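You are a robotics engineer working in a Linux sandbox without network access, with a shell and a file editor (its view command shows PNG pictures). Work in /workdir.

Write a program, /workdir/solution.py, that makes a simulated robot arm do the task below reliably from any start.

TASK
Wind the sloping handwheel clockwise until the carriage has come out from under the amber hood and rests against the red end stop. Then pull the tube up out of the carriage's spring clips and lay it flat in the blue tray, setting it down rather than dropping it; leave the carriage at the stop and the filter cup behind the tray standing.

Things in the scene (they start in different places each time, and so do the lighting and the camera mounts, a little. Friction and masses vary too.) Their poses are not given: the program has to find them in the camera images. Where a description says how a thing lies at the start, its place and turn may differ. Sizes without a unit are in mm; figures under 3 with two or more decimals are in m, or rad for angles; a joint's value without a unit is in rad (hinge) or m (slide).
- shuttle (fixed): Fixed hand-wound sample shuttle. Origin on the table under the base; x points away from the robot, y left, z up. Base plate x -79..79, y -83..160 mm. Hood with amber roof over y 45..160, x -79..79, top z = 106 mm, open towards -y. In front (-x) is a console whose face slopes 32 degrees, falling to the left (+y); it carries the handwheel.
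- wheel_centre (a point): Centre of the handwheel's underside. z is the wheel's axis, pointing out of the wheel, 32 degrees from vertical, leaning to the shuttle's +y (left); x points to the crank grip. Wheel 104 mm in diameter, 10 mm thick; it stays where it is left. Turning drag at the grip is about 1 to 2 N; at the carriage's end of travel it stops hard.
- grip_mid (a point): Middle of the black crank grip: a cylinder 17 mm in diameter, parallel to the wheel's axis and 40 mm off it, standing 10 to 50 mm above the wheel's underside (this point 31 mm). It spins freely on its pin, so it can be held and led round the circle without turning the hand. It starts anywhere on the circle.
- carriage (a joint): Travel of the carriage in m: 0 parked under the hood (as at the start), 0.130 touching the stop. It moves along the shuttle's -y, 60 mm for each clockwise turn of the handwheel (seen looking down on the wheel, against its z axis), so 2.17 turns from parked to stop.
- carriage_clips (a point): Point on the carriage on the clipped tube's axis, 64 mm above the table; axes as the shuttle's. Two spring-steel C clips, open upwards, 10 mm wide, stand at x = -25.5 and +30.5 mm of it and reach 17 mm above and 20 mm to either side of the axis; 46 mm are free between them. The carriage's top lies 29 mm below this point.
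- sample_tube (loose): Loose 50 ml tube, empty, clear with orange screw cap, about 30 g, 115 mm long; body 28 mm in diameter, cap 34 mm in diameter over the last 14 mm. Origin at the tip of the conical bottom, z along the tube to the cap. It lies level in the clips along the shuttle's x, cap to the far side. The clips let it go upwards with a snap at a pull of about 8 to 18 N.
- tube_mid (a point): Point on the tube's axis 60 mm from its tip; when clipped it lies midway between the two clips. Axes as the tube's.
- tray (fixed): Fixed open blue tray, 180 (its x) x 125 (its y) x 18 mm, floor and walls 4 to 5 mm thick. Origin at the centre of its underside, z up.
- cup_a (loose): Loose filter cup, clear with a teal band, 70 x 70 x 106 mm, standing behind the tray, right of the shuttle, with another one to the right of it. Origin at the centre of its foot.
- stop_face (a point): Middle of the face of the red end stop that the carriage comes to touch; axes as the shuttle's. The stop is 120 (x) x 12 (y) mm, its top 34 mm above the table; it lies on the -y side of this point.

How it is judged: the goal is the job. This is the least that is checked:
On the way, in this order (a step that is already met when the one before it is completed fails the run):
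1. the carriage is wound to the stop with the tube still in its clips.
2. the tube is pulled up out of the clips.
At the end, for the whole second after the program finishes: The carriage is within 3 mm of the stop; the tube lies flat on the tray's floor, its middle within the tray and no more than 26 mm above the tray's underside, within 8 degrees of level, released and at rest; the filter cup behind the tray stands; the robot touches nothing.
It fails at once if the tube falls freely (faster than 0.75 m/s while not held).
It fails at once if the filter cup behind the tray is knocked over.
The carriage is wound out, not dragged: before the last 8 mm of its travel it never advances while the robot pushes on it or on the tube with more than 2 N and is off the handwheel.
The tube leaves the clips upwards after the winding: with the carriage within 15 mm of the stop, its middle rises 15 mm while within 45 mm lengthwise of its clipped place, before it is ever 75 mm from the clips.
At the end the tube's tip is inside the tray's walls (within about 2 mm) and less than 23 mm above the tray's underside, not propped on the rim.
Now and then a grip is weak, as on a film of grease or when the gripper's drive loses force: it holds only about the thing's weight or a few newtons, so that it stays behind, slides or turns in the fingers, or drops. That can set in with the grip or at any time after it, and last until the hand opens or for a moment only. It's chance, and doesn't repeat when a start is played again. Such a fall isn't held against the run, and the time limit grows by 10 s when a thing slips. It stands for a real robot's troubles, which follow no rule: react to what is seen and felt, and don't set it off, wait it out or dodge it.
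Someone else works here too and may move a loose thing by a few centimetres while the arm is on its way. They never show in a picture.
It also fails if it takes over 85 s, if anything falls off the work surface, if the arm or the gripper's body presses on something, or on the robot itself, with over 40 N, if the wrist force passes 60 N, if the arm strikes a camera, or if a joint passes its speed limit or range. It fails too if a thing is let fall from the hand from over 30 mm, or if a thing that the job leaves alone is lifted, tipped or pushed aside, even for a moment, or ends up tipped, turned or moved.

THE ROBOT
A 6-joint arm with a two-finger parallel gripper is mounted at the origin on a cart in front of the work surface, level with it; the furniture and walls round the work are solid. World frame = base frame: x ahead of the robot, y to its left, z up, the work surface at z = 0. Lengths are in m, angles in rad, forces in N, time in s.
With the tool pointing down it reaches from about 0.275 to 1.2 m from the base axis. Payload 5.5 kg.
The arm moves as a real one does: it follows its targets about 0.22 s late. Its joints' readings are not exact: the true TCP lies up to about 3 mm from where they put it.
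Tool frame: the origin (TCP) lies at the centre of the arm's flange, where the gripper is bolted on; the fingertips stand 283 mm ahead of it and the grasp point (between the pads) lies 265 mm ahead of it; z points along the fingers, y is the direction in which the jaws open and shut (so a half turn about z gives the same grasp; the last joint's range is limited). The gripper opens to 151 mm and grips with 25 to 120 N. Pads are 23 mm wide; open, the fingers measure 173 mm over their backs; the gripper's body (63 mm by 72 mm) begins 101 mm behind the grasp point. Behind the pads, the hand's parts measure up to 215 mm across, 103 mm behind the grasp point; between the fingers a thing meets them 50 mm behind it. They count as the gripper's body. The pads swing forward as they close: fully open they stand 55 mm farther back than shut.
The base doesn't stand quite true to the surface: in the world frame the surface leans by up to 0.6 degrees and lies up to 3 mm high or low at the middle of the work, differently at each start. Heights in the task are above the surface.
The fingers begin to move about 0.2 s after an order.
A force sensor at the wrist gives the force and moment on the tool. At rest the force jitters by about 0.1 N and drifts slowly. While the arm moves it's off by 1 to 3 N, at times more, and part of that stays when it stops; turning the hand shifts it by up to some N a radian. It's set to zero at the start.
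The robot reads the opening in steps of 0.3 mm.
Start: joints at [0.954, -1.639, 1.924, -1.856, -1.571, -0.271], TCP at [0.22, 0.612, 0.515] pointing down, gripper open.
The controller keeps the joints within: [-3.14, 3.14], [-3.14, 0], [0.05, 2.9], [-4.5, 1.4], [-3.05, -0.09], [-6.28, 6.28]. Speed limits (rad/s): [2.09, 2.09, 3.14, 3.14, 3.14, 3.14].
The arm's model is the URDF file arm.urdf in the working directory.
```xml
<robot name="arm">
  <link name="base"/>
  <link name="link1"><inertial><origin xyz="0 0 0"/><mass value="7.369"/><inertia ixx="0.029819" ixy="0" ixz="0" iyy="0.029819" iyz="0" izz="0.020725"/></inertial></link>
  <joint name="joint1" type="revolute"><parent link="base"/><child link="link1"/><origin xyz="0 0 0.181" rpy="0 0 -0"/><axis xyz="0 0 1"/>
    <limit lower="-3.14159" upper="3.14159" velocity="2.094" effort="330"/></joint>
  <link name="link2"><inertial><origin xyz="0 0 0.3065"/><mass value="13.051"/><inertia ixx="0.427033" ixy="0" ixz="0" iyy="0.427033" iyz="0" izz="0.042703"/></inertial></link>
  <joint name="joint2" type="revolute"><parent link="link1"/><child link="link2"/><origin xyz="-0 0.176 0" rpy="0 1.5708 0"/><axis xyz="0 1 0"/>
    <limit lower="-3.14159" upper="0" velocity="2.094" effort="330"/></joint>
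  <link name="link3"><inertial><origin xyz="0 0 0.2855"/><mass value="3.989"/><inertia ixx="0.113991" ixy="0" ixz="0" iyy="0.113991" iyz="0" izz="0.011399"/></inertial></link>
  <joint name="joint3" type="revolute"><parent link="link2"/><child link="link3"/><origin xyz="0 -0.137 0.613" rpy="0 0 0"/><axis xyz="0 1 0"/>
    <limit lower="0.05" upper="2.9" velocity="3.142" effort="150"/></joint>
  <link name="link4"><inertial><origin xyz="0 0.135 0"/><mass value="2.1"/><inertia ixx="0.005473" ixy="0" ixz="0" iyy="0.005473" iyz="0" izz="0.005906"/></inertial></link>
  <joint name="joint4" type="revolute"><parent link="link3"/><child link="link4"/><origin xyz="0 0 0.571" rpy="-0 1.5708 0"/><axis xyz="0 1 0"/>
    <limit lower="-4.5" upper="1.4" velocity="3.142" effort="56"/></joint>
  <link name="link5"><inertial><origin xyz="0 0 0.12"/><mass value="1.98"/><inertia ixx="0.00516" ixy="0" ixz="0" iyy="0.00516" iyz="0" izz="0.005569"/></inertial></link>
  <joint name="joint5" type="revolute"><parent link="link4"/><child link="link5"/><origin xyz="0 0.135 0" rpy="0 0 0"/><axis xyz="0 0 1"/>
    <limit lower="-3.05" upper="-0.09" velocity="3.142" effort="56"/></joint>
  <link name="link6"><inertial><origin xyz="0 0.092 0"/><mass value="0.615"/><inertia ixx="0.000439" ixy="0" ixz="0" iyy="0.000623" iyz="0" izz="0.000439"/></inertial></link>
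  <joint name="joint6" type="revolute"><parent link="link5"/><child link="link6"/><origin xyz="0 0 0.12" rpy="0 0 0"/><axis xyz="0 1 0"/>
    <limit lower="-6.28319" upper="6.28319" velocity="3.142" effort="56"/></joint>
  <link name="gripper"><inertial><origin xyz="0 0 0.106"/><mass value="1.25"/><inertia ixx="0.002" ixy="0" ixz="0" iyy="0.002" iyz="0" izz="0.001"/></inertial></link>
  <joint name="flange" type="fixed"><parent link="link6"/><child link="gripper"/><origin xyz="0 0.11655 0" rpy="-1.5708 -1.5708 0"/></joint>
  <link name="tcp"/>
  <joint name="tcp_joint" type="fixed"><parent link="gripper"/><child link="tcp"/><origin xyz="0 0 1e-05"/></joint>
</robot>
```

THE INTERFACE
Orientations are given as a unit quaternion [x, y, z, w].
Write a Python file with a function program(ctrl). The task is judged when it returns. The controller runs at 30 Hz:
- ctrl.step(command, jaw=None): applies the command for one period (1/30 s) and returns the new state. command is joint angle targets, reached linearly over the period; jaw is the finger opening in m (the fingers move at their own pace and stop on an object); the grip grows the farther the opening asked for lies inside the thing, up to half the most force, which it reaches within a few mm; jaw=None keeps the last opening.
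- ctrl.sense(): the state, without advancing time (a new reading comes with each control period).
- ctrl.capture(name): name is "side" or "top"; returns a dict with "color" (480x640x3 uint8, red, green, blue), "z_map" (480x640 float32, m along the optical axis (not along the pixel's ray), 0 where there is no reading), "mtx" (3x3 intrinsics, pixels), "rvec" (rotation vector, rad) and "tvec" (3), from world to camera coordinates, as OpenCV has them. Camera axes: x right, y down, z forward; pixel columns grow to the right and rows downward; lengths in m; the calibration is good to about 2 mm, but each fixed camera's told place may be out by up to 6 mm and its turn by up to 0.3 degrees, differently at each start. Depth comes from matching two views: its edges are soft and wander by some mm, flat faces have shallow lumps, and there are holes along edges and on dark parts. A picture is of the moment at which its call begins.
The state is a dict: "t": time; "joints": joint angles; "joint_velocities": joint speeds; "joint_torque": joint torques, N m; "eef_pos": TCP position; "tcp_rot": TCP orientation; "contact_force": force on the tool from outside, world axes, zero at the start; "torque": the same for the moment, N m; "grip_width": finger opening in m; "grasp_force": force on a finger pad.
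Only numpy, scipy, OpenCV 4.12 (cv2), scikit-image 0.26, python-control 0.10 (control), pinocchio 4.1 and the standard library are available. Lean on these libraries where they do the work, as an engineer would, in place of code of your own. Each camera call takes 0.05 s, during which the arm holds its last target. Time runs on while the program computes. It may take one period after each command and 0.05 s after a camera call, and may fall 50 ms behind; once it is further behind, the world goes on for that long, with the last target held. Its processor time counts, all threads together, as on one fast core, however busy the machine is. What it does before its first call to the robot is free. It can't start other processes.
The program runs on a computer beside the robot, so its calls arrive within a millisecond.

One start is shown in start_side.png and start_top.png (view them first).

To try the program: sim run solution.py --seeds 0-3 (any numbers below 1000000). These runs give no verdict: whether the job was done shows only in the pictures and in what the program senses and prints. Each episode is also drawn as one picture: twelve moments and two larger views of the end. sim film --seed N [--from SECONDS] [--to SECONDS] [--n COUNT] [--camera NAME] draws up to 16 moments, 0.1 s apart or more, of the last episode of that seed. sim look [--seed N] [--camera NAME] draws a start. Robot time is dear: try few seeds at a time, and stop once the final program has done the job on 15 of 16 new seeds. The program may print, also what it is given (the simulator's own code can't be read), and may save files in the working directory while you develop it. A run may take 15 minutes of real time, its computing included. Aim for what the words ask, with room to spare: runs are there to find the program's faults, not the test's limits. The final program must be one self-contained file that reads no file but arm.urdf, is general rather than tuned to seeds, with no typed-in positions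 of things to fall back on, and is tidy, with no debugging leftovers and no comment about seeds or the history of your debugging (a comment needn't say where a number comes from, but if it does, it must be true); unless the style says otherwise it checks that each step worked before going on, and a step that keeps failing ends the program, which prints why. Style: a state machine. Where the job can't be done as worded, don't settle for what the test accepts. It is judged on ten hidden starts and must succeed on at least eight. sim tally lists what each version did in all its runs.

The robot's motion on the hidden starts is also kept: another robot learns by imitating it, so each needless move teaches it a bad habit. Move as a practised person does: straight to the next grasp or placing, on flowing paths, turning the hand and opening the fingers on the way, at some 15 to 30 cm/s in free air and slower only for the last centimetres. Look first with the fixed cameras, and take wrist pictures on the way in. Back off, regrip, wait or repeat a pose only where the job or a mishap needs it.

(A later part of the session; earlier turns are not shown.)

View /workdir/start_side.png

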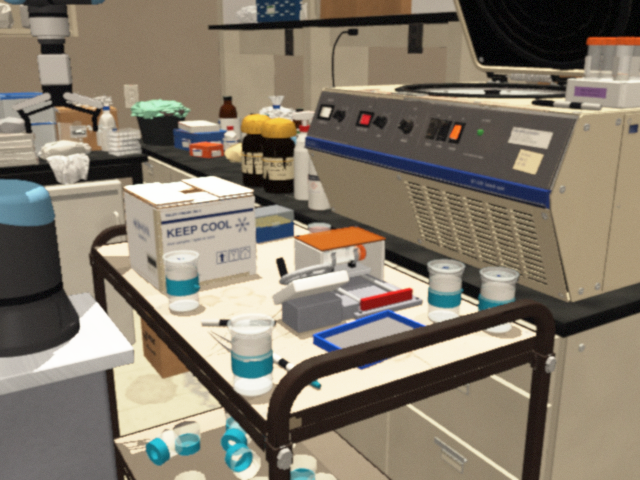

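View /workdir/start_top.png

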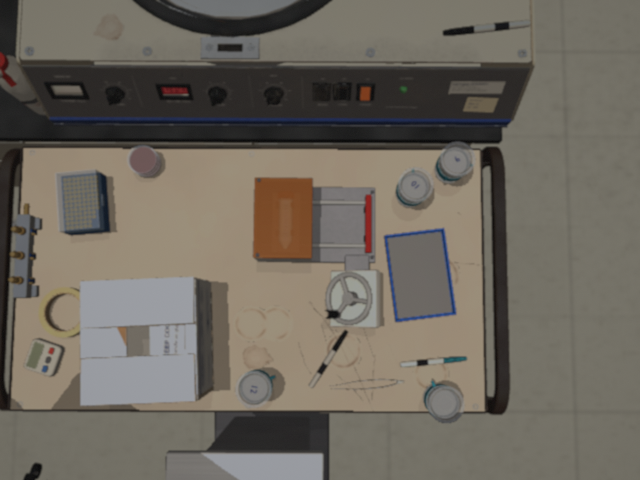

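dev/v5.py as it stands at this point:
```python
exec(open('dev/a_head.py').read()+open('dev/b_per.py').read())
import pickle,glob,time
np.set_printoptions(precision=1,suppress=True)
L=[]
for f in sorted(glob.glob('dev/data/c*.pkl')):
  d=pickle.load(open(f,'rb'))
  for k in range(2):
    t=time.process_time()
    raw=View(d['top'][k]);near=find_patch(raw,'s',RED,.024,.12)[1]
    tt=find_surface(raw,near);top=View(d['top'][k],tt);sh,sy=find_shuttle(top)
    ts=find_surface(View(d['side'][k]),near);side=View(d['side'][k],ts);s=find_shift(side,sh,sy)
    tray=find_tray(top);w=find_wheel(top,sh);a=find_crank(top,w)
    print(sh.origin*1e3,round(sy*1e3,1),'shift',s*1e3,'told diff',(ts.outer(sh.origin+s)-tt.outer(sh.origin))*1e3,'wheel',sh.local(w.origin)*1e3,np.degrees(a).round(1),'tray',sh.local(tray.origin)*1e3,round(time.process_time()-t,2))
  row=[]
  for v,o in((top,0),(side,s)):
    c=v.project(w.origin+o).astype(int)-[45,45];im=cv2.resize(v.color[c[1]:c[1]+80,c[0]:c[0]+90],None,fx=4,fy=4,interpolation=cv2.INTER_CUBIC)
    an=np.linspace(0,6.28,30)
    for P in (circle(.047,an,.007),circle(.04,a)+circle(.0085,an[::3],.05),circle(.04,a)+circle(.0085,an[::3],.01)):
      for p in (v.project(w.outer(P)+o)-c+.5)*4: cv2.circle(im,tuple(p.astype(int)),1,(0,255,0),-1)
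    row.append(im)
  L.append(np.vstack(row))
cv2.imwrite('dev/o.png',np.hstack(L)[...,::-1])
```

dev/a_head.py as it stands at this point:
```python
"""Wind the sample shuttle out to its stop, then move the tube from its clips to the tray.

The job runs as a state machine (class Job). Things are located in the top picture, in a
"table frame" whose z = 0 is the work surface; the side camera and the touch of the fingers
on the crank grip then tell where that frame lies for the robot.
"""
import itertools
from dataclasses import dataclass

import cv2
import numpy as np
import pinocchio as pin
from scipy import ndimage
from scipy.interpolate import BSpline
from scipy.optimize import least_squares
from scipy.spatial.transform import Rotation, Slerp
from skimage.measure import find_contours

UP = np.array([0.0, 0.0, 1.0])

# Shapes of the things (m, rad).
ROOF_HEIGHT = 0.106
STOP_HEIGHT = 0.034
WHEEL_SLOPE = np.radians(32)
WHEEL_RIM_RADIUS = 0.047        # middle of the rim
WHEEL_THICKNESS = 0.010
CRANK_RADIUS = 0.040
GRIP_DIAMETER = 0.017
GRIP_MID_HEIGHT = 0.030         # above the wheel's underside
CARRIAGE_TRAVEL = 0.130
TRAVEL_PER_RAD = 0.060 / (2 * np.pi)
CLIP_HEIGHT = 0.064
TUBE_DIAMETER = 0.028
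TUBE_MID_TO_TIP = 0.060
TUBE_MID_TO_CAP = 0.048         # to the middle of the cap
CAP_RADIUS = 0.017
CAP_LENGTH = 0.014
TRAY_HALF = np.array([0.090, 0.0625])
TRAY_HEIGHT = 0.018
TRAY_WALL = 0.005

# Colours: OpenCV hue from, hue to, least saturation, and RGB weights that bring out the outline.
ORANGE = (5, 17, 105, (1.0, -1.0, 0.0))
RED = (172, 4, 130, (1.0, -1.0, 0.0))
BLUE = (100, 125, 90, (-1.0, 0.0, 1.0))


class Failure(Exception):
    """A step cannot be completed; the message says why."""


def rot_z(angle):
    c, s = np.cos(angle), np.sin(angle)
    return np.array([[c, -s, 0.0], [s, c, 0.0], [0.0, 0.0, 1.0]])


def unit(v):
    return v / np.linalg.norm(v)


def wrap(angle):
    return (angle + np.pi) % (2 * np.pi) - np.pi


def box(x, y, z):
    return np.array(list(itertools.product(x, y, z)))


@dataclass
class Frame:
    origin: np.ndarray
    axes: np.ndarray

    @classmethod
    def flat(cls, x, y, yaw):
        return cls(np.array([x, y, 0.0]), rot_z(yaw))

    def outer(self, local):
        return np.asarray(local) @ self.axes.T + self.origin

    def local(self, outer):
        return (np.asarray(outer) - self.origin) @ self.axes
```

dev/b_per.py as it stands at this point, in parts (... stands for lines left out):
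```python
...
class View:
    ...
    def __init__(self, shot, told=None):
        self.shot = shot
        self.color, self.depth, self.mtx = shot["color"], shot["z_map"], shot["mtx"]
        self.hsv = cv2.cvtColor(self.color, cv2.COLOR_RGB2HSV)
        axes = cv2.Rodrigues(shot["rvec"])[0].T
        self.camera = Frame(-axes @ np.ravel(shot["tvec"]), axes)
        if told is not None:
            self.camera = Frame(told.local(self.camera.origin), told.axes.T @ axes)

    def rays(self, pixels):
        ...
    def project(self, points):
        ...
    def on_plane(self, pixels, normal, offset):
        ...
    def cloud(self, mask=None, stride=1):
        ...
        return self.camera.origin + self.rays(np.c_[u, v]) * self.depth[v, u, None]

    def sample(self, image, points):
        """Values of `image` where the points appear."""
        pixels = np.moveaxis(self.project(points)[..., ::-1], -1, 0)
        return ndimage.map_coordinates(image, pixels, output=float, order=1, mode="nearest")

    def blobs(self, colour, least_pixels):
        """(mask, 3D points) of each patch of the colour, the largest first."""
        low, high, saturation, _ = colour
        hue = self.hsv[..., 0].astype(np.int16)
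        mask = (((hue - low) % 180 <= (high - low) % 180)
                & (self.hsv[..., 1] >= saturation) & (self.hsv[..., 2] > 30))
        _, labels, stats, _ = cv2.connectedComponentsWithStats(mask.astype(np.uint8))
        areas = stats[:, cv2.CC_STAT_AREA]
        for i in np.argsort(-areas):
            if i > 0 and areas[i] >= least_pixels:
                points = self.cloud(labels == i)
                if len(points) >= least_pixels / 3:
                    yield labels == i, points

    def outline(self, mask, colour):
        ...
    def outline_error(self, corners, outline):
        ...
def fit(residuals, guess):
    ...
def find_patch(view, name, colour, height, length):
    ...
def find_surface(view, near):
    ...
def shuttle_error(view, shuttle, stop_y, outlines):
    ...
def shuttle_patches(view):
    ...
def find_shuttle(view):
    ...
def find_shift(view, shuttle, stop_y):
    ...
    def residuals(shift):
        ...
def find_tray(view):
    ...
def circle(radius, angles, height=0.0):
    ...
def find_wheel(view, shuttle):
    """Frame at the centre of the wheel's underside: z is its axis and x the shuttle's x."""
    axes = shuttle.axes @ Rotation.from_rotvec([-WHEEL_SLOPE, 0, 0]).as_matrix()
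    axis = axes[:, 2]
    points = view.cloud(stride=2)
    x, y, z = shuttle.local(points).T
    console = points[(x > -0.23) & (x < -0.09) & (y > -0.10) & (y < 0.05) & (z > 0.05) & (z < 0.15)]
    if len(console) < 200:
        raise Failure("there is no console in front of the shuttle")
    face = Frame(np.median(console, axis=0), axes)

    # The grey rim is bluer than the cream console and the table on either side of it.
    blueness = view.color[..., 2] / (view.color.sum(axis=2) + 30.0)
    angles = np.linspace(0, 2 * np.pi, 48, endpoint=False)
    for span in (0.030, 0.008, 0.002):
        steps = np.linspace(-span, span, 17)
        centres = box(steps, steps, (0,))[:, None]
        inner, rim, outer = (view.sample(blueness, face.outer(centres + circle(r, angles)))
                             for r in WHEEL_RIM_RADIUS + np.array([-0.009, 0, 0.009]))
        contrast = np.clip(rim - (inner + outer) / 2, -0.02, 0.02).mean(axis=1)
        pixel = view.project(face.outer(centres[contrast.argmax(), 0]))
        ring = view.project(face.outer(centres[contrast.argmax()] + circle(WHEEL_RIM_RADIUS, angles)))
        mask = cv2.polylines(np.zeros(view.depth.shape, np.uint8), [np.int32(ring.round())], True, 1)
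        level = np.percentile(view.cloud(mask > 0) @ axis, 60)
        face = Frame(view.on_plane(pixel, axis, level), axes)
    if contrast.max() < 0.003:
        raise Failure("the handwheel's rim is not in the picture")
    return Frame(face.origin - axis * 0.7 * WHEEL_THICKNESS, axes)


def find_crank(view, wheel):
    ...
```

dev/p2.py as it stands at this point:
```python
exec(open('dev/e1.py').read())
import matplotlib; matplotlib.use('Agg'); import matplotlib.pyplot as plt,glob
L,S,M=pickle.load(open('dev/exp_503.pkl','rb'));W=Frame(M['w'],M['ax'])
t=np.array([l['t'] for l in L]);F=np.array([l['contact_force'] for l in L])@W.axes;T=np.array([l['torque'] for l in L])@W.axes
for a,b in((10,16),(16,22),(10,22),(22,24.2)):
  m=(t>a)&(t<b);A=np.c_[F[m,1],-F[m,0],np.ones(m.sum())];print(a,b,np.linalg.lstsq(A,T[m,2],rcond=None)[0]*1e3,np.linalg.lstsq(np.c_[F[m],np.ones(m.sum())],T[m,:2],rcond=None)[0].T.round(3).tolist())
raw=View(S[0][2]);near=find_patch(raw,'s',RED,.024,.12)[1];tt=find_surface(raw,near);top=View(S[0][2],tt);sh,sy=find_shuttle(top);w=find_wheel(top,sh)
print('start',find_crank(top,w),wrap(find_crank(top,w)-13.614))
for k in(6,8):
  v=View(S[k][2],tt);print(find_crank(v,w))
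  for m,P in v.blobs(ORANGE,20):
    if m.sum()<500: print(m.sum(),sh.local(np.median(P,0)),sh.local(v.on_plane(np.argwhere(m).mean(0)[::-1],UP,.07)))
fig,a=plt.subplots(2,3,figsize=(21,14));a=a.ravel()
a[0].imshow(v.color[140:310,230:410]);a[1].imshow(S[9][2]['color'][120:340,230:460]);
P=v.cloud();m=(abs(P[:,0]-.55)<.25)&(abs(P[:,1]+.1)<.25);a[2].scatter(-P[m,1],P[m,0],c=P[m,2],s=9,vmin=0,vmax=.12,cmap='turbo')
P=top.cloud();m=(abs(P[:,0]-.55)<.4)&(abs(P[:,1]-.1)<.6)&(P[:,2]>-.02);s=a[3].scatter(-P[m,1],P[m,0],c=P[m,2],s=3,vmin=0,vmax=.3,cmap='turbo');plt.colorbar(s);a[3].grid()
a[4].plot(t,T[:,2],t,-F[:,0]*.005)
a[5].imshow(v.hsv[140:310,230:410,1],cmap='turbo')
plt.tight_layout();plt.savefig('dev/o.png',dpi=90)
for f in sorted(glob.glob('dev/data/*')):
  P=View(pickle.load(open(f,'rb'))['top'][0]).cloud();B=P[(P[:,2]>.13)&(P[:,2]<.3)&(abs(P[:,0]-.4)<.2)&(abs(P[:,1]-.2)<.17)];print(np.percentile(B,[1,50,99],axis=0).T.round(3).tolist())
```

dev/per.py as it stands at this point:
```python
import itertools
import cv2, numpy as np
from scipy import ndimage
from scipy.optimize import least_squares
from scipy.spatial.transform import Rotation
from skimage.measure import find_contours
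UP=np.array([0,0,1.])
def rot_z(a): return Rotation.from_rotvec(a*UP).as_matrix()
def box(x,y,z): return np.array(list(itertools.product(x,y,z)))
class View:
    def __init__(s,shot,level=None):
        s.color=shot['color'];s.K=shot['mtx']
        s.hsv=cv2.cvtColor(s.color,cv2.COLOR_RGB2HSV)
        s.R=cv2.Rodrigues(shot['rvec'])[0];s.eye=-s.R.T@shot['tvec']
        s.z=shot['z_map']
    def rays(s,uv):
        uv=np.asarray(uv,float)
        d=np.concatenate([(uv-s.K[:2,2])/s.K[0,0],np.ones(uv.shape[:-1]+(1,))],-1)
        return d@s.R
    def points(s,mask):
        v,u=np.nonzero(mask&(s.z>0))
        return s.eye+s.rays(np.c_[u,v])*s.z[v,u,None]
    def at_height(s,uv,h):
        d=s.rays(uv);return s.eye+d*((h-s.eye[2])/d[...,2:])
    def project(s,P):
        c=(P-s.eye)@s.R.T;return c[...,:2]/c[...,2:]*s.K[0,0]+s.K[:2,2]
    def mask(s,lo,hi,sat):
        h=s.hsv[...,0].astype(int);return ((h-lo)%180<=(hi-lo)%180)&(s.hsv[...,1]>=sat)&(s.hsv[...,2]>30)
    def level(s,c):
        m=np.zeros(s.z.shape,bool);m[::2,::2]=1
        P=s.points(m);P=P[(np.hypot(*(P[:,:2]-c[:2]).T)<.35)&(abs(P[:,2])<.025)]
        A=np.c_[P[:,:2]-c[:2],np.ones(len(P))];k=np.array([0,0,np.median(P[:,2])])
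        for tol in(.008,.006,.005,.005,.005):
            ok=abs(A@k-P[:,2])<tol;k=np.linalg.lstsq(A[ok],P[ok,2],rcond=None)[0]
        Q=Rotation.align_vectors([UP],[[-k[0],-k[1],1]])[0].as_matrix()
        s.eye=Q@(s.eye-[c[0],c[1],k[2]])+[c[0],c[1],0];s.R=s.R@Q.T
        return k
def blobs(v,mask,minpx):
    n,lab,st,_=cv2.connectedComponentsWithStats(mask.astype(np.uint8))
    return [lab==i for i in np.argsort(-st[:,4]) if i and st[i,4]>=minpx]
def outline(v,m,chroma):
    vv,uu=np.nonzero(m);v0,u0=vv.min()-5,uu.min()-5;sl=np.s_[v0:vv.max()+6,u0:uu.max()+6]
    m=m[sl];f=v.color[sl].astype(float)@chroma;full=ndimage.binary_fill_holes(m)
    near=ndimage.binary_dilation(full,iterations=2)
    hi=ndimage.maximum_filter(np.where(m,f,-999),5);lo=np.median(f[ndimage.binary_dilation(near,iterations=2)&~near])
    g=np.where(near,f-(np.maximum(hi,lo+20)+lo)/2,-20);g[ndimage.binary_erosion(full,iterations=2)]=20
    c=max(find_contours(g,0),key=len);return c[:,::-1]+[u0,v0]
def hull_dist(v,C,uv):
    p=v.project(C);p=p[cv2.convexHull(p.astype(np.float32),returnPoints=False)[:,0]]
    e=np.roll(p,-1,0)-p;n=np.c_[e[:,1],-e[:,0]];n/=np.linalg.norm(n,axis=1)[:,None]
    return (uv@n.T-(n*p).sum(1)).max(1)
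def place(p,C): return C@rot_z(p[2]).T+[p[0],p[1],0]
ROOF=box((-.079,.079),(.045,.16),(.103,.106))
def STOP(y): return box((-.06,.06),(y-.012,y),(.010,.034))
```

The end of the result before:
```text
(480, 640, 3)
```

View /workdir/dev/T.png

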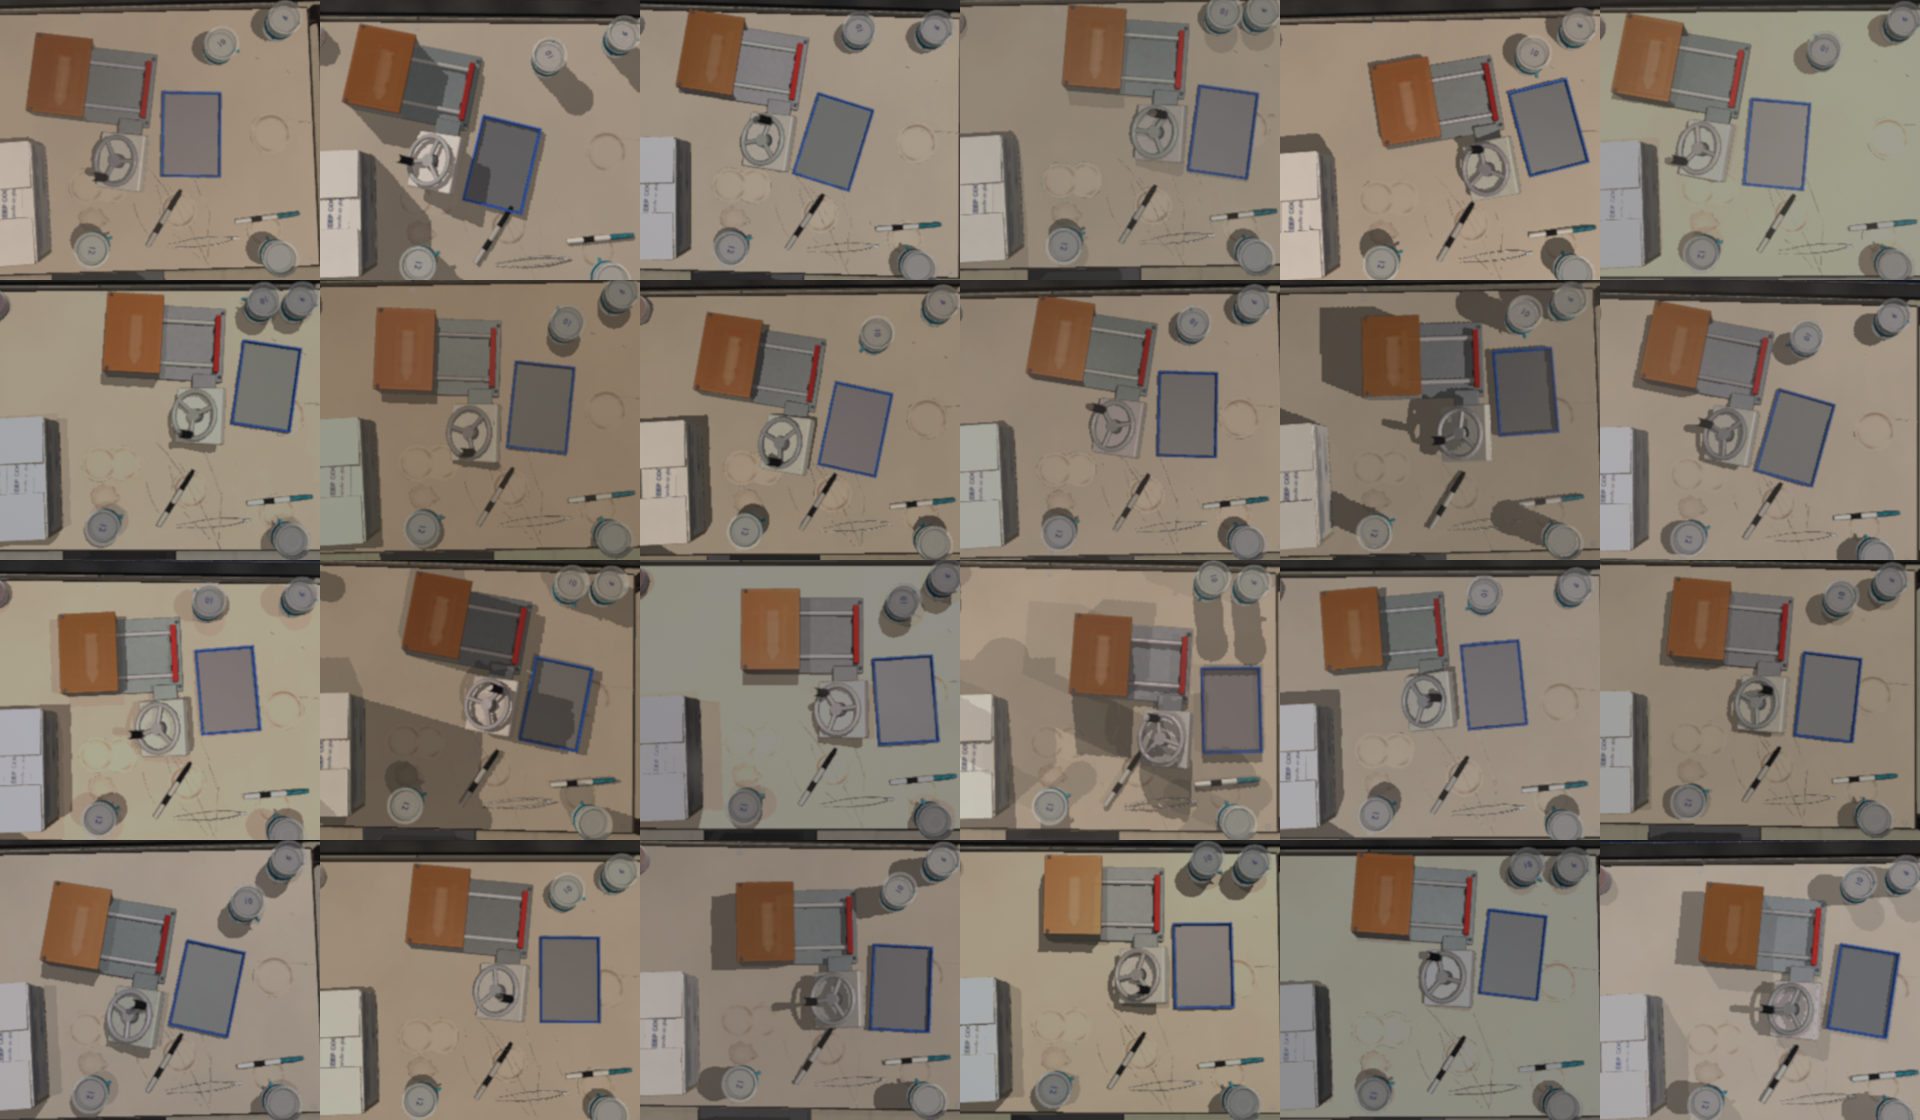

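```bash
cd /workdir; python3 - <<'E'
h=open('dev/a_head.py').read()
h=h.replace("from scipy.interpolate import BSpline\n","from scipy.interpolate import BPoly\n")
h=h.replace("CLIP_HEIGHT = 0.064\n","CLIP_HEIGHT = 0.064\nCLIP_GAP_X = 0.0025             # middle of the gap between the clips\n")
h=h.replace("GRIP_MID_HEIGHT = 0.030         # above the wheel's underside\n","GRIP_MID_HEIGHT = 0.030         # above the wheel's underside\n")
h=h.replace("CARRIAGE_TRAVEL = 0.130\nTRAVEL_PER_RAD = 0.060 / (2 * np.pi)\n","FULL_WIND = 2 * np.pi * 0.130 / 0.060\n")
h=h.replace("TUBE_MID_TO_TIP = 0.060\n","TUBE_MID_TO_TIP = 0.060\nTUBE_REST_PITCH = 0.035         # lying down, it leans on its wider cap\n")
h=h.replace("# Colours:","""# The robot.
DT = 1 / 30
GRASP_REACH = 0.265             # flange to grasp point
MOMENT_POINT = -0.11655         # point on the tool axis that the wrist moment is taken about
ARM_LAGS = np.array([0.113, 0.059])   # time constants of the arm's response to its targets
SQUEEZE = 0.010                 # opening asked for inside a thing's width, for the full grip
CRUISE_SPEED = 0.28
ACCELERATION = 0.7
TURN_RATE = 2.0
CLEARANCE = 0.015               # kept between the hand and whatever it passes
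BUMP_FORCE = 15.0

# The way the job is done.
CRANK_HOLD_HEIGHT = 0.040       # grasp point above the wheel's underside
CRANK_OPENING = GRIP_DIAMETER + 0.026
WIND_RATE = 3.0
TUBE_HOLD_DEPTH = 0.006         # tube's axis ahead of the grasp point: the tips clear the floor
TUBE_OPENING = TUBE_DIAMETER + 0.016
CREEP_SPEED = 0.02
MOST_TRIES = 4

# Colours:""")
open('dev/a_head.py','w').write(h)
b=open('dev/b_per.py').read()
b=b.replace("axis * 0.7 * WHEEL","axis * 0.5 * WHEEL")
b=b.replace('''    def blobs(self, colour, least_pixels):
        """(mask, 3D points) of each patch of the colour, the largest first."""''','''    def heights(self):
        """Height of what each pixel sees, with small holes filled."""
        pixels = np.dstack(np.meshgrid(*map(np.arange, self.depth.shape[::-1])))
        depth = np.where(self.depth > 0, self.depth, cv2.dilate(self.depth, np.ones((5, 5))))
        return np.where(depth > 0, self.camera.origin[2] + self.rays(pixels)[..., 2] * depth, 0)

    def blobs(self, colour, least_pixels, ignore=None):
        """(mask, 3D points) of each patch of the colour outside the body `ignore`, largest first."""''')
b=b.replace('''        _, labels, stats, _ = cv2.connectedComponentsWithStats(mask.astype(np.uint8))
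''','''        mask = mask.astype(np.uint8)
        if ignore is not None:
            cv2.fillConvexPoly(mask, cv2.convexHull(np.int32(self.project(ignore).round())), 0)
        _, labels, stats, _ = cv2.connectedComponentsWithStats(mask)
''')
b=b.replace("        self.shot = shot\n","")
b+='''def find_cap(view, shuttle, near, within):
    """Centre of the tube's orange cap if it is seen within that distance of `near`, else None."""
    roof = shuttle.outer(box((-0.085, 0.085), (0.040, 0.166), (ROOF_HEIGHT,)))
    for mask, points in view.blobs(ORANGE, 30, ignore=roof):
        surface = np.median(points, axis=0)
        if np.linalg.norm(surface - near) < within and -0.01 < surface[2] < 0.13:
            ray = unit(view.rays(np.argwhere(mask).mean(axis=0)[::-1]))
            eye = view.camera.origin
            return eye + ray * (np.linalg.norm(surface - eye) + 0.6 * CAP_RADIUS)
    return None


def find_tube(view, empty_heights, cap):
    """(middle, direction to the cap) of a lying tube: a new ridge that runs on from the cap."""
    heights = view.heights()
    along = np.linspace(0.015, 0.080, 14)
    angles = np.radians(np.arange(0.0, 360.0, 2.0))
    line = cap + 0.6 * CAP_RADIUS * UP - circle(1, angles)[:, None] * along[:, None]
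    aside = circle(0.022, angles + np.pi / 2)[:, None]
    crest = view.sample(heights, line)
    flanks = (view.sample(heights, line + aside) + view.sample(heights, line - aside)) / 2
    score = (np.clip(crest - view.sample(empty_heights, line), 0, 0.025)
             + np.clip(crest - flanks, -0.01, 0.025)).mean(axis=1)
    best = score.argmax()
    if score[best] < 0.015:
        raise Failure("the tube's cap is seen, but no tube lying behind it")
    weights = np.maximum(score - 0.75 * score[best], 0) * (abs(wrap(angles - angles[best])) < 0.5)
    slope, at_cap = np.polyfit(along, crest[best], 1)
    direction = unit(circle(1, np.angle(weights @ np.exp(1j * angles))) - slope * UP)
    middle = cap - direction * TUBE_MID_TO_CAP
    crest_height = at_cap + slope * TUBE_MID_TO_CAP
    middle[2] = max(crest_height - 0.75 * TUBE_DIAMETER / 2, TUBE_DIAMETER / 2)
    return middle, direction


'''
open('dev/b_per.py','w').write(b)
E
cat > dev/c_mot.py <<'E'
# ---------------------------------------------------------------------------- moving
# A pose of the hand is a Frame at the grasp point with the tool's axes.

def hand_axes(across, pointing):
    """Tool axes with the fingers along `pointing` and the pads' width along `across`."""
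    return np.column_stack([across, np.cross(pointing, across), pointing])


def clearance(poses, obstacles, opening):
    """Least distance from the hand, taken as three boxes, to the obstacle points."""
    half = opening / 2
    boxes = (((0.012, half + 0.012, 0.024), -0.006),       # half sizes, middle along the tool
             ((0.025, half + 0.032, 0.036), -0.066),
             ((0.032, 0.037, 0.085), -0.186))
    least = np.inf
    for pose in poses:
        points = pose.local(obstacles)
        points = points[np.hypot(points[:, 0], points[:, 1]) < 0.12]
        for size, middle in boxes:
            gaps = np.maximum(abs(points - middle * UP) - size, 0)
            least = min(least, np.linalg.norm(gaps, axis=1).min(initial=np.inf))
    return least


class Path:
    """A straight lead out of one pose, an arch on which the hand turns, a straight lead into the next.

    `leads` and `handles` are pairs of vectors, pointing away from the start and from the goal.
    """

    def __init__(self, start, goal, leads, handles):
        a, b = start.origin + leads[0], goal.origin + leads[1]
        bezier = BPoly(np.array([a, a + handles[0], b + handles[1], b])[:, None], [0, 1])
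        self.points = np.vstack([start.origin, bezier(np.linspace(0, 1, 200)), goal.origin])
        self.marks = np.r_[0, np.cumsum(np.linalg.norm(np.diff(self.points, axis=0), axis=1))]
        self.length, self.arch = self.marks[-1], self.marks[[1, -2]]
        ends = Rotation.from_matrix([start.axes, goal.axes])
        self.slerp, self.turn = Slerp([0, 1], ends), (ends[0].inv() * ends[1]).magnitude()

    def places(self, distances):
        return np.column_stack([np.interp(distances, self.marks, c) for c in self.points.T])

    def poses(self, distances):
        u = np.interp(distances, self.arch, (0, 1))
        axes = self.slerp(u * u * (3 - 2 * u)).as_matrix()
        return [Frame(*pose) for pose in zip(self.places(distances), axes)]

    def timed(self, leave=CRUISE_SPEED, arrive=CRUISE_SPEED, end_speed=0.0):
        """One pose for each control period; `leave` and `arrive` cap the speed near the ends."""
        s, ds = np.linspace(0, self.length, max(int(self.length / 0.003), 8), retstep=True)
        tangents = np.gradient(self.places(s), ds, axis=0)
        bend = np.linalg.norm(np.gradient(tangents, ds, axis=0), axis=1)
        turning = TURN_RATE * np.ptp(self.arch) / (1.5 * self.turn + 1e-6)
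        limit = np.minimum(np.sqrt(1.5 * ACCELERATION / (bend + 1e-6)), min(CRUISE_SPEED, turning))
        limit[s < 0.014] = np.minimum(limit[s < 0.014], leave)
        limit[s > self.length - 0.02] = np.minimum(limit[s > self.length - 0.02], arrive)
        limit[[0, -1]] = 0, end_speed
        speed = np.sqrt((limit ** 2 + 2 * ACCELERATION * abs(s[:, None] - s)).min(axis=1))
        times = np.r_[0, np.cumsum(2 * ds / (speed[1:] + speed[:-1]))]
        ticks = np.linspace(0, times[-1], int(times[-1] / DT) + 2)[1:]
        return self.poses(CubicHermiteSpline(times, s, speed)(ticks))


class Arm:
    """Cartesian targets for the grasp point, and what the hand feels."""

    def __init__(self, ctrl):
        self.ctrl = ctrl
        self.model = pin.buildModelFromUrdf("arm.urdf")
        self.data = self.model.createData()
        self.tcp = self.model.getFrameId("tcp")
        self.state = ctrl.sense()
        self.joints = np.array(self.state["joints"])
        self.target = self.pose
        self.readings = deque([self.state["contact_force"]], maxlen=4)
        self.zero = np.zeros(3)

    @property
    def pose(self):
        axes = Rotation.from_quat(self.state["tcp_rot"]).as_matrix()
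        return Frame(self.state["eef_pos"] + GRASP_REACH * axes[:, 2], axes)

    @property
    def force(self):
        return self.state["contact_force"] - self.zero

    def tare(self):
        self.zero = np.mean(self.readings, axis=0)

    def holds(self, width):
        """Whether something still keeps the fingers from the opening they were asked for."""
        return self.state["grip_width"] > width - SQUEEZE + 0.002

    def solve(self, pose):
        flange = pin.SE3(pose.axes, pose.origin - GRASP_REACH * pose.axes[:, 2])
        q = self.joints
        for _ in range(20):
            pin.framesForwardKinematics(self.model, self.data, q)
            error = pin.log6(self.data.oMf[self.tcp].actInv(flange)).vector
            if np.linalg.norm(error) < 1e-6:
                break
            jacobian = pin.computeFrameJacobian(self.model, self.data, q, self.tcp)
            q = q + np.linalg.solve(jacobian, error)
        if (np.linalg.norm(error) > 1e-4 or np.any(q < self.model.lowerPositionLimit)
                or np.any(q > self.model.upperPositionLimit)):
            raise Failure("the arm cannot reach a pose on its path")
        return q

    def step(self, pose=None, jaw=None):
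        if pose is not None:
            move = self.solve(pose) - self.joints
            excess = np.max(abs(move) / (0.85 * DT * self.model.velocityLimit))
            self.joints, self.target = self.joints + move / max(excess, 1.0), pose
        self.state = self.ctrl.step(self.joints, jaw)
        self.readings.append(self.state["contact_force"])

    def wait(self, seconds, jaw=None):
        for _ in range(round(seconds / DT)):
            self.step(jaw=jaw)

    def halt(self):
        """Stop where the hand is, not where its lagging target has got to."""
        self.step(self.pose)

    def follow(self, poses, jaw=None, stop=None):
        """Run through the poses; halt and return False on a bump or when `stop()` is true."""
        stop = stop or (lambda: np.linalg.norm(self.force) > BUMP_FORCE)
        for pose in poses:
            self.step(pose, jaw)
            if stop():
                self.halt()
                return False
        return True

    def close_on(self, width, speed):
        """Close on a fixed thing, yielding to it so that it ends up midway between the pads."""
        start, give = self.target, Compliance(np.array([0.0, 0.7, 0.25]))
        jaw = self.state["grip_width"]
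        self.tare()
        for _ in range(round(2.5 / DT)):
            jaw = max(jaw - DT * (speed if jaw > width - 0.002 else 0.05), width - SQUEEZE)
            force = self.force @ start.axes
            self.step(Frame(start.outer(give.update(force)), start.axes), jaw)
            if not self.holds(width):
                return False
            if self.state["grasp_force"] > 45 and abs(force[1]) < 3:
                return True
        return self.state["grasp_force"] > 20

    def release(self, width, opening):
        """Ease the pads off the thing, then open."""
        for jaw in np.linspace(width - 0.005, width + 0.003, 6):
            self.step(jaw=jaw)
        for _ in range(round(1.5 / DT)):
            self.step(jaw=opening)
            if self.state["grip_width"] > width + 0.004:
                return
        raise Failure("the fingers do not open")


class Compliance:
    """Turns force into a shift of the target; `gains` are in mm/s per N, one for each axis."""

    def __init__(self, gains):
        self.gains, self.shift = gains / 1000, np.zeros(3)

    def update(self, force):
        size = np.linalg.norm(force)
        speed = self.gains * force * np.clip(size - 0.5, 0, 25) / max(size, 0.5)
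        self.shift = self.shift + speed * DT
        return self.shift + speed * ARM_LAGS[0]


E
cat > dev/d_job.py <<'E'
# ---------------------------------------------------------------------------- the job

class Job:
    """The state machine: each state is a method that returns the next one, or None when done."""

    def __init__(self, ctrl):
        self.ctrl, self.arm = ctrl, Arm(ctrl)
        self.setbacks = Counter()
        self.wound = 0.0            # clockwise angle of the crank from its start
        self.lead_out = 0.0         # straight way back that frees the fingers from where they are
        self.tube_clipped = True

    def run(self):
        state = self.survey
        while state is not None:
            state = state()

    def retry(self, reason, state):
        self.setbacks[reason] += 1
        if self.setbacks[reason] >= MOST_TRIES:
            raise Failure(f"{reason}, {MOST_TRIES} times")
        print(f"{self.arm.state['t']:.1f} s: {reason}")
        return state

    # -- helpers

    def look(self, camera):
        return View(self.ctrl.capture(camera), self.told[camera])

    def for_robot(self, point, axes):
        return Frame(self.table.outer(point), self.table.axes @ axes)

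    def crank_pose(self, wound, tilt, radius=CRANK_RADIUS):
        """Hand on the grip, its jaws level and its fingers `tilt` from vertical."""
        lean = self.shuttle.axes @ Rotation.from_rotvec([-tilt, 0, 0]).as_matrix()
        point = self.wheel.outer(circle(radius, self.crank_start - wound, CRANK_HOLD_HEIGHT))
        return self.for_robot(point, hand_axes(lean[:, 1], -lean[:, 2]))

    def tube_pose(self, point, across):
        """Hand from above on the point of a tube's axis that runs along `across`."""
        pointing = unit(across * across[2] - UP)
        return self.for_robot(point - TUBE_HOLD_DEPTH * pointing, hand_axes(across, pointing))

    def travel(self, goal, lead_in, opening, arrive=0.07):
        """Take the empty hand to `goal` over the lowest arch that clears everything."""
        start = self.arm.target
        out, back = -start.axes[:, 2], -goal.axes[:, 2]
        ahead = (goal.origin - start.origin) * [1, 1, 0] / 3
        obstacles = self.table.outer(self.obstacles)
        paths = []
        for rise in np.arange(0.04, 0.30, 0.02):
            handles = (out * rise if self.lead_out else ahead + UP * rise / 4,
                       back * rise if lead_in else -ahead)
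            path = Path(start, goal, (out * self.lead_out, back * lead_in), handles)
            room = clearance(path.poses(np.linspace(*path.arch, 30)[1:-1]), obstacles, opening)
            paths.append((min(room, CLEARANCE) - 0.01 * rise, path))
            if room >= CLEARANCE:
                break
        path = max(paths, key=lambda scored: scored[0])[1]
        self.lead_out = 0.04
        return self.arm.follow(path.timed(arrive=arrive) + [goal] * 5, opening)

    def move_straight(self, shift, jaw=None):
        start = self.arm.target
        poses = [Frame(start.origin + shift * u * u * (3 - 2 * u), start.axes)
                 for u in np.linspace(0, 1, round((0.3 + np.linalg.norm(shift) / 0.12) / DT))]
        return self.arm.follow(poses + poses[-1:] * 6, jaw, lambda: np.linalg.norm(self.arm.force) > 30)

    def read_crank(self, view):
        seen = self.crank_start - find_crank(view, self.wheel)
        self.wound += wrap(seen - self.wound)

    # -- states

    def survey(self):
        shots = {name: self.ctrl.capture(name) for name in ("top", "side")}
        _, near = find_patch(View(shots["top"]), "red stop", RED, STOP_HEIGHT - 0.010, 0.120)
        self.told = {name: find_surface(View(shot), near) for name, shot in shots.items()}
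        top = View(shots["top"], self.told["top"])
        self.shuttle, self.stop_y = find_shuttle(top)
        self.tray = find_tray(top)
        self.wheel = find_wheel(top, self.shuttle)
        self.crank_start = find_crank(top, self.wheel)
        self.empty_heights = top.heights()

        # The two cameras err independently, so the shuttle is taken midway between their answers.
        # Its height is known better from the base standing nearly level with the surface.
        side = self.told["side"]
        shift = find_shift(View(shots["side"], side), self.shuttle, self.stop_y)
        self.told["side"] = Frame(side.outer(shift), side.axes)
        place = np.mean([f.outer(self.shuttle.origin) for f in self.told.values()], axis=0)
        axes = Rotation.from_matrix([f.axes for f in self.told.values()]).mean().as_matrix()
        self.table = Frame(place * [1, 1, 0.35] - axes @ self.shuttle.origin, axes)

        points = top.cloud(stride=3)
        on_wheel = self.wheel.local(points)
        grip = (np.hypot(*on_wheel[:, :2].T) < 0.06) & (on_wheel[:, 2] > WHEEL_THICKNESS)
        self.obstacles = points[(points[:, 2] > 0.05) & ~grip]
        self.tilt = self.choose_tilt()
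        return self.reach_crank

    def choose_tilt(self):
        """Along the wheel's axis if there is room all round the circle, else more upright."""
        tall = self.table.outer(self.obstacles[self.obstacles[:, 2] > ROOF_HEIGHT + 0.02])
        for tilt in np.linspace(WHEEL_SLOPE, 0, 9):
            poses = [self.crank_pose(a, tilt) for a in np.radians(np.arange(0, 360, 30))]
            if clearance(poses, tall, CRANK_OPENING) >= CLEARANCE:
                return tilt
        raise Failure("there is no room for the hand to wind the wheel")

    def reach_crank(self):
        if not self.travel(self.crank_pose(self.wound, self.tilt), 0.045, CRANK_OPENING):
            return self.retry("the hand bumped on its way to the crank", self.refind_crank)
        return self.grip_crank

    def grip_crank(self):
        if not self.arm.close_on(GRIP_DIAMETER, 0.030):
            return self.retry("the fingers got no firm hold of the crank", self.refind_crank)
        return self.wind

    def wind(self):
        """Lead the grip round, yielding along the crank's arm, until the stop is felt."""
        arm = self.arm
        wheel = self.for_robot(self.wheel.origin, self.wheel.axes)
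        give = Compliance(np.array([0.6, 0.6, 0.2]))
        give.shift = wheel.axes.T @ (arm.target.origin - self.crank_pose(self.wound, self.tilt).origin)
        led, rate, felt = self.wound, 0.0, []
        while True:
            x, y, _ = wheel.local(arm.pose.origin) - give.shift
            self.wound += wrap(self.crank_start - np.arctan2(y, x) - self.wound)
            outward = circle(1, self.crank_start - self.wound)
            force = arm.force @ wheel.axes
            radial, resistance = force @ outward, force @ np.cross(UP, outward)
            left = FULL_WIND - self.wound
            if resistance > 7 and left < 0.3:
                break
            trouble = ("the crank slipped out of the fingers" if not arm.holds(GRIP_DIAMETER)
                       else "the crank binds" if np.linalg.norm(force) > 30
                       else "the stop was not felt" if left < -0.3 else None)
            if trouble:
                arm.halt()
                return self.retry(trouble, self.refind_crank)
            felt.append((self.wound, give.shift, force, arm.state["torque"] @ wheel.axes[:, 2]))

            braking = np.sqrt(0.35 ** 2 + 2 * 3.5 * max(FULL_WIND - led - 0.2, 0))
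            wanted = min(WIND_RATE / (1 + (radial / 15) ** 2), braking)
            rate = min(wanted, rate + 3.0 * DT)
            led += rate * DT
            # The arm's lag shrinks a fast circle, so a wider one is asked for.
            pose = self.crank_pose(led, self.tilt, CRANK_RADIUS * np.hypot(1, rate * ARM_LAGS).prod())
            shift = give.update(radial * outward + force[2] * UP)
            arm.step(Frame(pose.origin + wheel.axes @ shift, pose.axes))
        arm.halt()
        self.wound = FULL_WIND
        self.correct_table(wheel, felt)
        arm.release(GRIP_DIAMETER, CRANK_OPENING)
        return self.check_carriage if self.tube_clipped else self.withdraw

    def correct_table(self, wheel, felt):
        """Shift the table frame to where the last full turn showed the wheel to be."""
        if not felt or felt[0][0] > FULL_WIND - 2.5 * np.pi:
            return
        _, shifts, forces, moments = map(np.array, zip(*(f for f in felt if f[0] > FULL_WIND - 7)))
        # The grip spins freely, so the force on it acts through its pin: the moment about the
        # wheel's axis tells how far across the pads the pin sits.
        terms = np.c_[forces[:, 1], -forces[:, 0], np.ones(len(forces))]
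        lever = np.linalg.lstsq(terms, moments, rcond=None)[0][1]
        to_grasp = (GRASP_REACH - MOMENT_POINT) * self.arm.target.axes[:, 2] @ wheel.axes[:, 1]
        across_pads = np.clip(lever - to_grasp, -0.010, 0.010)
        error = shifts.mean(axis=0) * [1, 1, 0] + [0, across_pads, 0]
        self.table.origin = self.table.origin + self.table.axes @ self.shuttle.axes @ error

    def refind_crank(self):
        """Let go, back off and see where the wheel has been left."""
        self.arm.release(GRIP_DIAMETER, CRANK_OPENING)
        self.move_straight(-0.07 * self.arm.target.axes[:, 2])
        self.lead_out = 0.0
        self.read_crank(self.look("top"))
        if self.wound < FULL_WIND - 0.1:
            return self.reach_crank
        return self.check_carriage if self.tube_clipped else self.withdraw

    def clipped_cap(self, camera):
        """The cap in the shuttle's frame, if it is seen at clip height beside the stop."""
        view = self.look(camera)
        near = self.shuttle.outer([CLIP_GAP_X + TUBE_MID_TO_CAP, self.stop_y + 0.03, CLIP_HEIGHT])
        cap = find_cap(view, self.shuttle, near, 0.045)
        if cap is None or abs(cap[2] - CLIP_HEIGHT) > 0.010:
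            return None
        if camera == "top":
            cap = view.on_plane(view.project(cap), UP, CLIP_HEIGHT)
        return self.shuttle.local(cap)

    def check_carriage(self):
        cap = self.clipped_cap("top")
        if cap is None:
            cap = self.clipped_cap("side")
        if cap is None:
            return self.retry("the tube is not seen beside the stop", self.withdraw)
        self.aim_at_clips(cap)
        return self.reach_tube

    def aim_at_clips(self, cap):
        # Aimed a hair towards the stop, so that the first pad to touch doesn't push the carriage off it.
        self.grasp = self.shuttle.outer([CLIP_GAP_X, cap[1] - 0.001, CLIP_HEIGHT])
        self.to_cap = self.shuttle.axes[:, 0]
        self.to_middle = cap[0] - TUBE_MID_TO_CAP - CLIP_GAP_X

    def reach_tube(self):
        self.cap_side = np.copysign(1, self.to_cap[0])
        goal = self.tube_pose(self.grasp, self.cap_side * self.to_cap)
        if not self.travel(goal, max(0.045, 0.09 - self.grasp[2]), TUBE_OPENING):
            return self.retry("the hand bumped on its way to the tube", self.withdraw)
        return self.grip_tube

    def grip_tube(self):
        if not self.arm.close_on(TUBE_DIAMETER, 0.020):
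            return self.retry("the fingers got no firm hold of the tube", self.regrip_tube)
        return self.carry_tube

    def carry_tube(self):
        """Straight up out of the clips, over the cups and the console, down to above the tray's floor."""
        arm, start = self.arm, self.arm.target
        along = self.tray.axes[:, 0] * np.sign(self.tray.axes[:, 0] @ self.to_cap)
        to_cap = unit(along + TUBE_REST_PITCH * UP)
        lying = self.tray.outer(UP * (TRAY_WALL + (CAP_RADIUS + TUBE_DIAMETER / 2) / 2))
        self.rest = self.tube_pose(lying - self.to_middle * to_cap, self.cap_side * to_cap)
        goal = Frame(self.rest.origin + 0.010 * UP, self.rest.axes)
        leads = [UP * max(0.095 - pose.origin[2], 0.028) for pose in (start, goal)]
        path = Path(start, goal, leads, [UP * 0.085] * 2)
        poses = path.timed(leave=0.04, arrive=0.06, end_speed=CREEP_SPEED)
        descent = 1 + max(i for i, p in enumerate(poses) if p.origin[2] > goal.origin[2] + 0.06)

        def lost():
            return not arm.holds(TUBE_DIAMETER)

        if arm.follow(poses[:descent], stop=lambda: lost() or np.linalg.norm(arm.force) > 35):
            self.tube_clipped = False
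            self.descent = poses[descent:]
            return self.set_down
        if lost():
            return self.retry("the tube slipped out of the fingers", self.regrip_tube)
        raise Failure("the tube is stuck")

    def regrip_tube(self):
        """Go straight back down if the tube has stayed in the clips; else look for it."""
        self.arm.release(TUBE_DIAMETER, TUBE_OPENING)
        self.arm.wait(0.1)
        goal = self.tube_pose(self.grasp, self.cap_side * self.to_cap)
        way = goal.origin - self.arm.target.origin
        if self.tube_clipped and np.hypot(*way[:2]) < 0.008:
            cap = self.clipped_cap("side")
            expected = self.shuttle.local(self.grasp) + [self.to_middle + TUBE_MID_TO_CAP, 0, 0]
            if cap is not None and np.linalg.norm(cap - expected) < 0.012 and self.move_straight(way):
                return self.grip_tube
        return self.withdraw

    def set_down(self):
        """Lower the tube until the floor is felt, and let go."""
        arm = self.arm
        creep = [Frame(self.rest.origin + h * UP, self.rest.axes)
                 for h in np.arange(0.010, -0.012, -CREEP_SPEED * DT)[1:]]
        lift = deque(maxlen=10)

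        def landed():
            lift.append(arm.force[2])
            return not arm.holds(TUBE_DIAMETER) or lift[-1] - np.median(lift) > 3.0

        if arm.follow(self.descent + creep, stop=landed):
            raise Failure("the tray's floor is not felt under the tube")
        if not arm.holds(TUBE_DIAMETER):
            arm.release(TUBE_DIAMETER, TUBE_OPENING)
            return self.retry("the tube slipped out of the fingers", self.withdraw)
        arm.zero = arm.zero + UP * np.median(lift)
        if arm.pose.origin[2] > self.rest.origin[2] + 0.006:
            return self.retry("the tube touched down early", self.level_tube)
        return self.let_go

    def level_tube(self):
        """The tube has turned or slid in the fingers: hold it lightly and let the floor lay it flat."""
        arm = self.arm
        arm.wait(0.3, TUBE_DIAMETER - 0.001)
        start, give = arm.target, Compliance(np.array([3.0, 0.0, 0.0]))
        for drop in np.arange(0, start.origin[2] - self.rest.origin[2] + 0.008, CREEP_SPEED * DT):
            aside = np.clip(give.update(arm.force @ start.axes), -0.02, 0.02)
            arm.step(Frame(start.outer(aside) - drop * UP, start.axes))
            low = arm.pose.origin[2] < self.rest.origin[2] + 0.003
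            if arm.force[2] > (6 if low else 15):
                break
        arm.halt()
        return self.let_go

    def let_go(self):
        self.arm.release(TUBE_DIAMETER, TUBE_OPENING)
        return self.withdraw

    def withdraw(self):
        """Up and to the right of the tray, which uncovers the work for the top camera."""
        upright = hand_axes(unit(self.table.axes.T @ self.arm.target.axes[:, 0] * [1, 1, 0]), -UP)
        goal = self.for_robot(self.tray.outer([0, -0.10, 0.18]), upright)
        self.lead_out = max(0.075 - self.arm.target.origin[2], 0.03)
        if not self.travel(goal, 0.0, TUBE_OPENING, arrive=CRUISE_SPEED):
            return self.retry("the hand bumped while withdrawing", self.withdraw)
        self.lead_out = 0.0
        return self.inspect

    def resting_cap(self):
        """A top view once the cap has stopped moving, and the cap in it (None if it isn't seen)."""
        before = None
        for _ in range(30):
            view = self.look("top")
            cap = find_cap(view, self.shuttle, self.tray.origin, 0.45)
            if cap is None:
                return view, None
            pixel = view.project(cap)
            if before is not None and np.linalg.norm(pixel - before) < 0.4:
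                return view, cap
            before = pixel
            self.arm.wait(0.3)
        raise Failure("the tube does not come to rest")

    def inspect(self):
        """See what is left to do."""
        view, cap = self.resting_cap()
        if cap is None:
            return self.retry("the tube is not in sight", self.look_from_left)
        middle, to_cap = find_tube(view, self.empty_heights, cap)
        ends = self.tray.local([middle - TUBE_MID_TO_TIP * to_cap, cap])
        in_tray = np.all(abs(ends[:, :2]) < TRAY_HALF - TRAY_WALL + 0.002) and middle[2] < 0.03
        if not in_tray:
            self.aim_at_tube(view, cap, middle, to_cap)
            return self.retry("the tube is not in the tray", self.reach_tube)
        self.tube_clipped = False
        self.read_crank(view)
        if self.wound < FULL_WIND - 0.2:
            return self.retry("the carriage has left the stop", self.reach_crank)
        print(f"{self.arm.state['t']:.1f} s: done, the tube lies in the tray, the carriage is at the stop")
        return None

    def look_from_left(self):
        """Swing the arm to the other side, in case it hides the tube."""
        goal = self.crank_pose(0.0, self.tilt, radius=0.0)
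        goal.origin = goal.origin + 0.15 * UP + 0.08 * self.shuttle.axes[:, 1]
        if not self.travel(goal, 0.0, TUBE_OPENING, arrive=CRUISE_SPEED):
            return self.retry("the hand bumped while withdrawing", self.withdraw)
        self.lead_out = 0.0
        return self.inspect

    def aim_at_tube(self, view, cap, middle, to_cap):
        """Choose the place along a loose tube where the fingers have most room."""
        local = self.shuttle.local(middle)
        self.tube_clipped = (abs(local[2] - CLIP_HEIGHT) < 0.007 and abs(local[0]) < 0.03
                             and 0.02 < local[1] - self.stop_y < 0.045
                             and to_cap @ self.shuttle.axes[:, 0] > 0.99)
        if self.tube_clipped:
            self.aim_at_clips(self.shuttle.local(view.on_plane(view.project(cap), UP, CLIP_HEIGHT)))
            return
        points = view.cloud() - middle
        off_axis = np.linalg.norm(np.cross(points, to_cap), axis=1)
        around = points[(off_axis > CAP_RADIUS + 0.003) & (np.linalg.norm(points, axis=1) < 0.15)]
        around = self.table.outer(around + middle)

        def merit(offset):
            pose = self.tube_pose(middle + offset * to_cap, to_cap)
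            return min(clearance([pose], around, TUBE_OPENING), 0.003) - 0.05 * abs(offset)

        offset = max(np.linspace(-0.024, 0.024, 9), key=merit)
        self.grasp, self.to_cap, self.to_middle = middle + offset * to_cap, to_cap, -offset


def program(ctrl):
    try:
        Job(ctrl).run()
    except Failure as failure:
        print(f"stopped: {failure}")
E
sed -i 's/from scipy.interpolate import BPoly/from scipy.interpolate import BPoly, CubicHermiteSpline/; s/^import itertools/import itertools\nfrom collections import Counter, deque/' dev/a_head.py
cat dev/a_head.py dev/b_per.py dev/c_mot.py dev/d_job.py > solution.py
cat > dev/wrap.py <<'E'

import pickle,os
class Log:
    def __init__(s,c): s.c=c;s.L=[];s.shots=[];s.name=''
    def step(s,q,jaw=None):
        r=s.c.step(q,jaw);s.L.append(dict(r,cmd=np.array(q),jaw=jaw,st=s.name));return r
    def sense(s): return s.c.sense()
    def capture(s,n):
        r=s.c.capture(n);s.shots.append((n,s.c.sense(),r));return r
def program(ctrl):
    np.set_printoptions(precision=1,suppress=True)
    c=Log(ctrl);j=Job(c);st=j.survey;line=[]
    if 'hook' in globals(): hook(j,c)
    try:
        while st:
            n=c.name=st.__name__;i=len(c.L);o=getattr(j,'table',None);o=o and o.origin.copy();p0=j.arm.target.origin
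            st=st()
            f=max([np.linalg.norm(l['contact_force']) for l in c.L[i:]],default=0)
            line.append('%s %.1f/%.0fN'%(n,j.arm.state['t'],f))
            if n=='survey': key=int(j.shuttle.origin[0]*1e4);print('key',key,'tilt',np.degrees(j.tilt).round(),'wheel',j.shuttle.local(j.wheel.origin)*1e3,'side-top',(j.told['side'].outer(j.shuttle.origin)-j.told['top'].outer(j.shuttle.origin))*1e3,'z',[round(f.outer(j.shuttle.origin)[2]*1e3,1) for f in j.told.values()])
            if n=='wind': print('corr',(j.table.origin-o)@j.shuttle.axes*1e3)
            if n=='grip_tube': print('tube give',(j.arm.target.origin-p0)@j.shuttle.axes*1e3,'w',j.arm.state['grip_width'],'to_mid',round(j.to_middle*1e3,1),'y',round((j.shuttle.local(j.grasp)[1]-j.stop_y)*1e3,1))
            if n=='set_down': print('touch',round((j.arm.pose.origin[2]-j.rest.origin[2])*1e3,1))
            if n=='inspect':
                v=View(c.shots[-1][2],j.told['top']);cap=find_cap(v,j.shuttle,j.tray.origin,.45)
                if cap is not None:
                    m,d=find_tube(v,j.empty_heights,cap);print('tube',j.tray.local(m)*1e3,(d@j.tray.axes).round(2).tolist(),'carriage short mm',round((FULL_WIND-j.wound)*9.55,1))
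    except Failure as e: print('STOPPED',e)
    finally:
        print(' | '.join(line))
        c.capture('side')
        pickle.dump((c.L,c.shots),open('/workdir/dev/logs/%d.pkl'%key,'wb'))
E
mkdir -p dev/logs; cat > dev/fake.py <<'E'
# offline dry run: free-air arm model + recorded pictures
exec(open('solution.py').read())
import pickle,glob,time
for f in sorted(glob.glob('dev/data/*')):
    d=pickle.load(open(f,'rb'))
    class C:
        n=0
        def sense(s): return d['s']
        def capture(s,n): return d[n][0]
        def step(s,q,jaw=None): s.n+=1;return d['s']
    c=C();j=Job(c);t=time.process_time();j.survey();t1=time.process_time();j.reach_crank()
    print(np.degrees(j.tilt),round(t1-t,2),round(time.process_time()-t1,2),c.n/30,j.arm.joints.round(2))
E
OMP_NUM_THREADS=1 python3 dev/fake.py
```

```text
28.0 2.6 0.11 3.6333333333333333 [-0.09 -1.61  2.25 -2.18 -2.05 -1.48]
32.0 1.41 0.09 3.9 [-0.38 -1.79  2.52 -2.55 -2.08 -2.04]
20.0 0.45 0.08 3.533333333333333 [-0.19 -1.75  2.34 -2.28 -1.89 -1.96]
12.000000000000002 0.26 0.05 3.533333333333333 [-0.36 -1.9   2.36 -2.06 -1.77 -1.73]
32.0 0.56 0.04 3.9 [-0.26 -1.64  2.28 -2.26 -2.13 -1.68]
24.000000000000004 0.55 0.11 3.5 [-0.1  -1.75  2.38 -2.21 -1.98 -1.58]
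```

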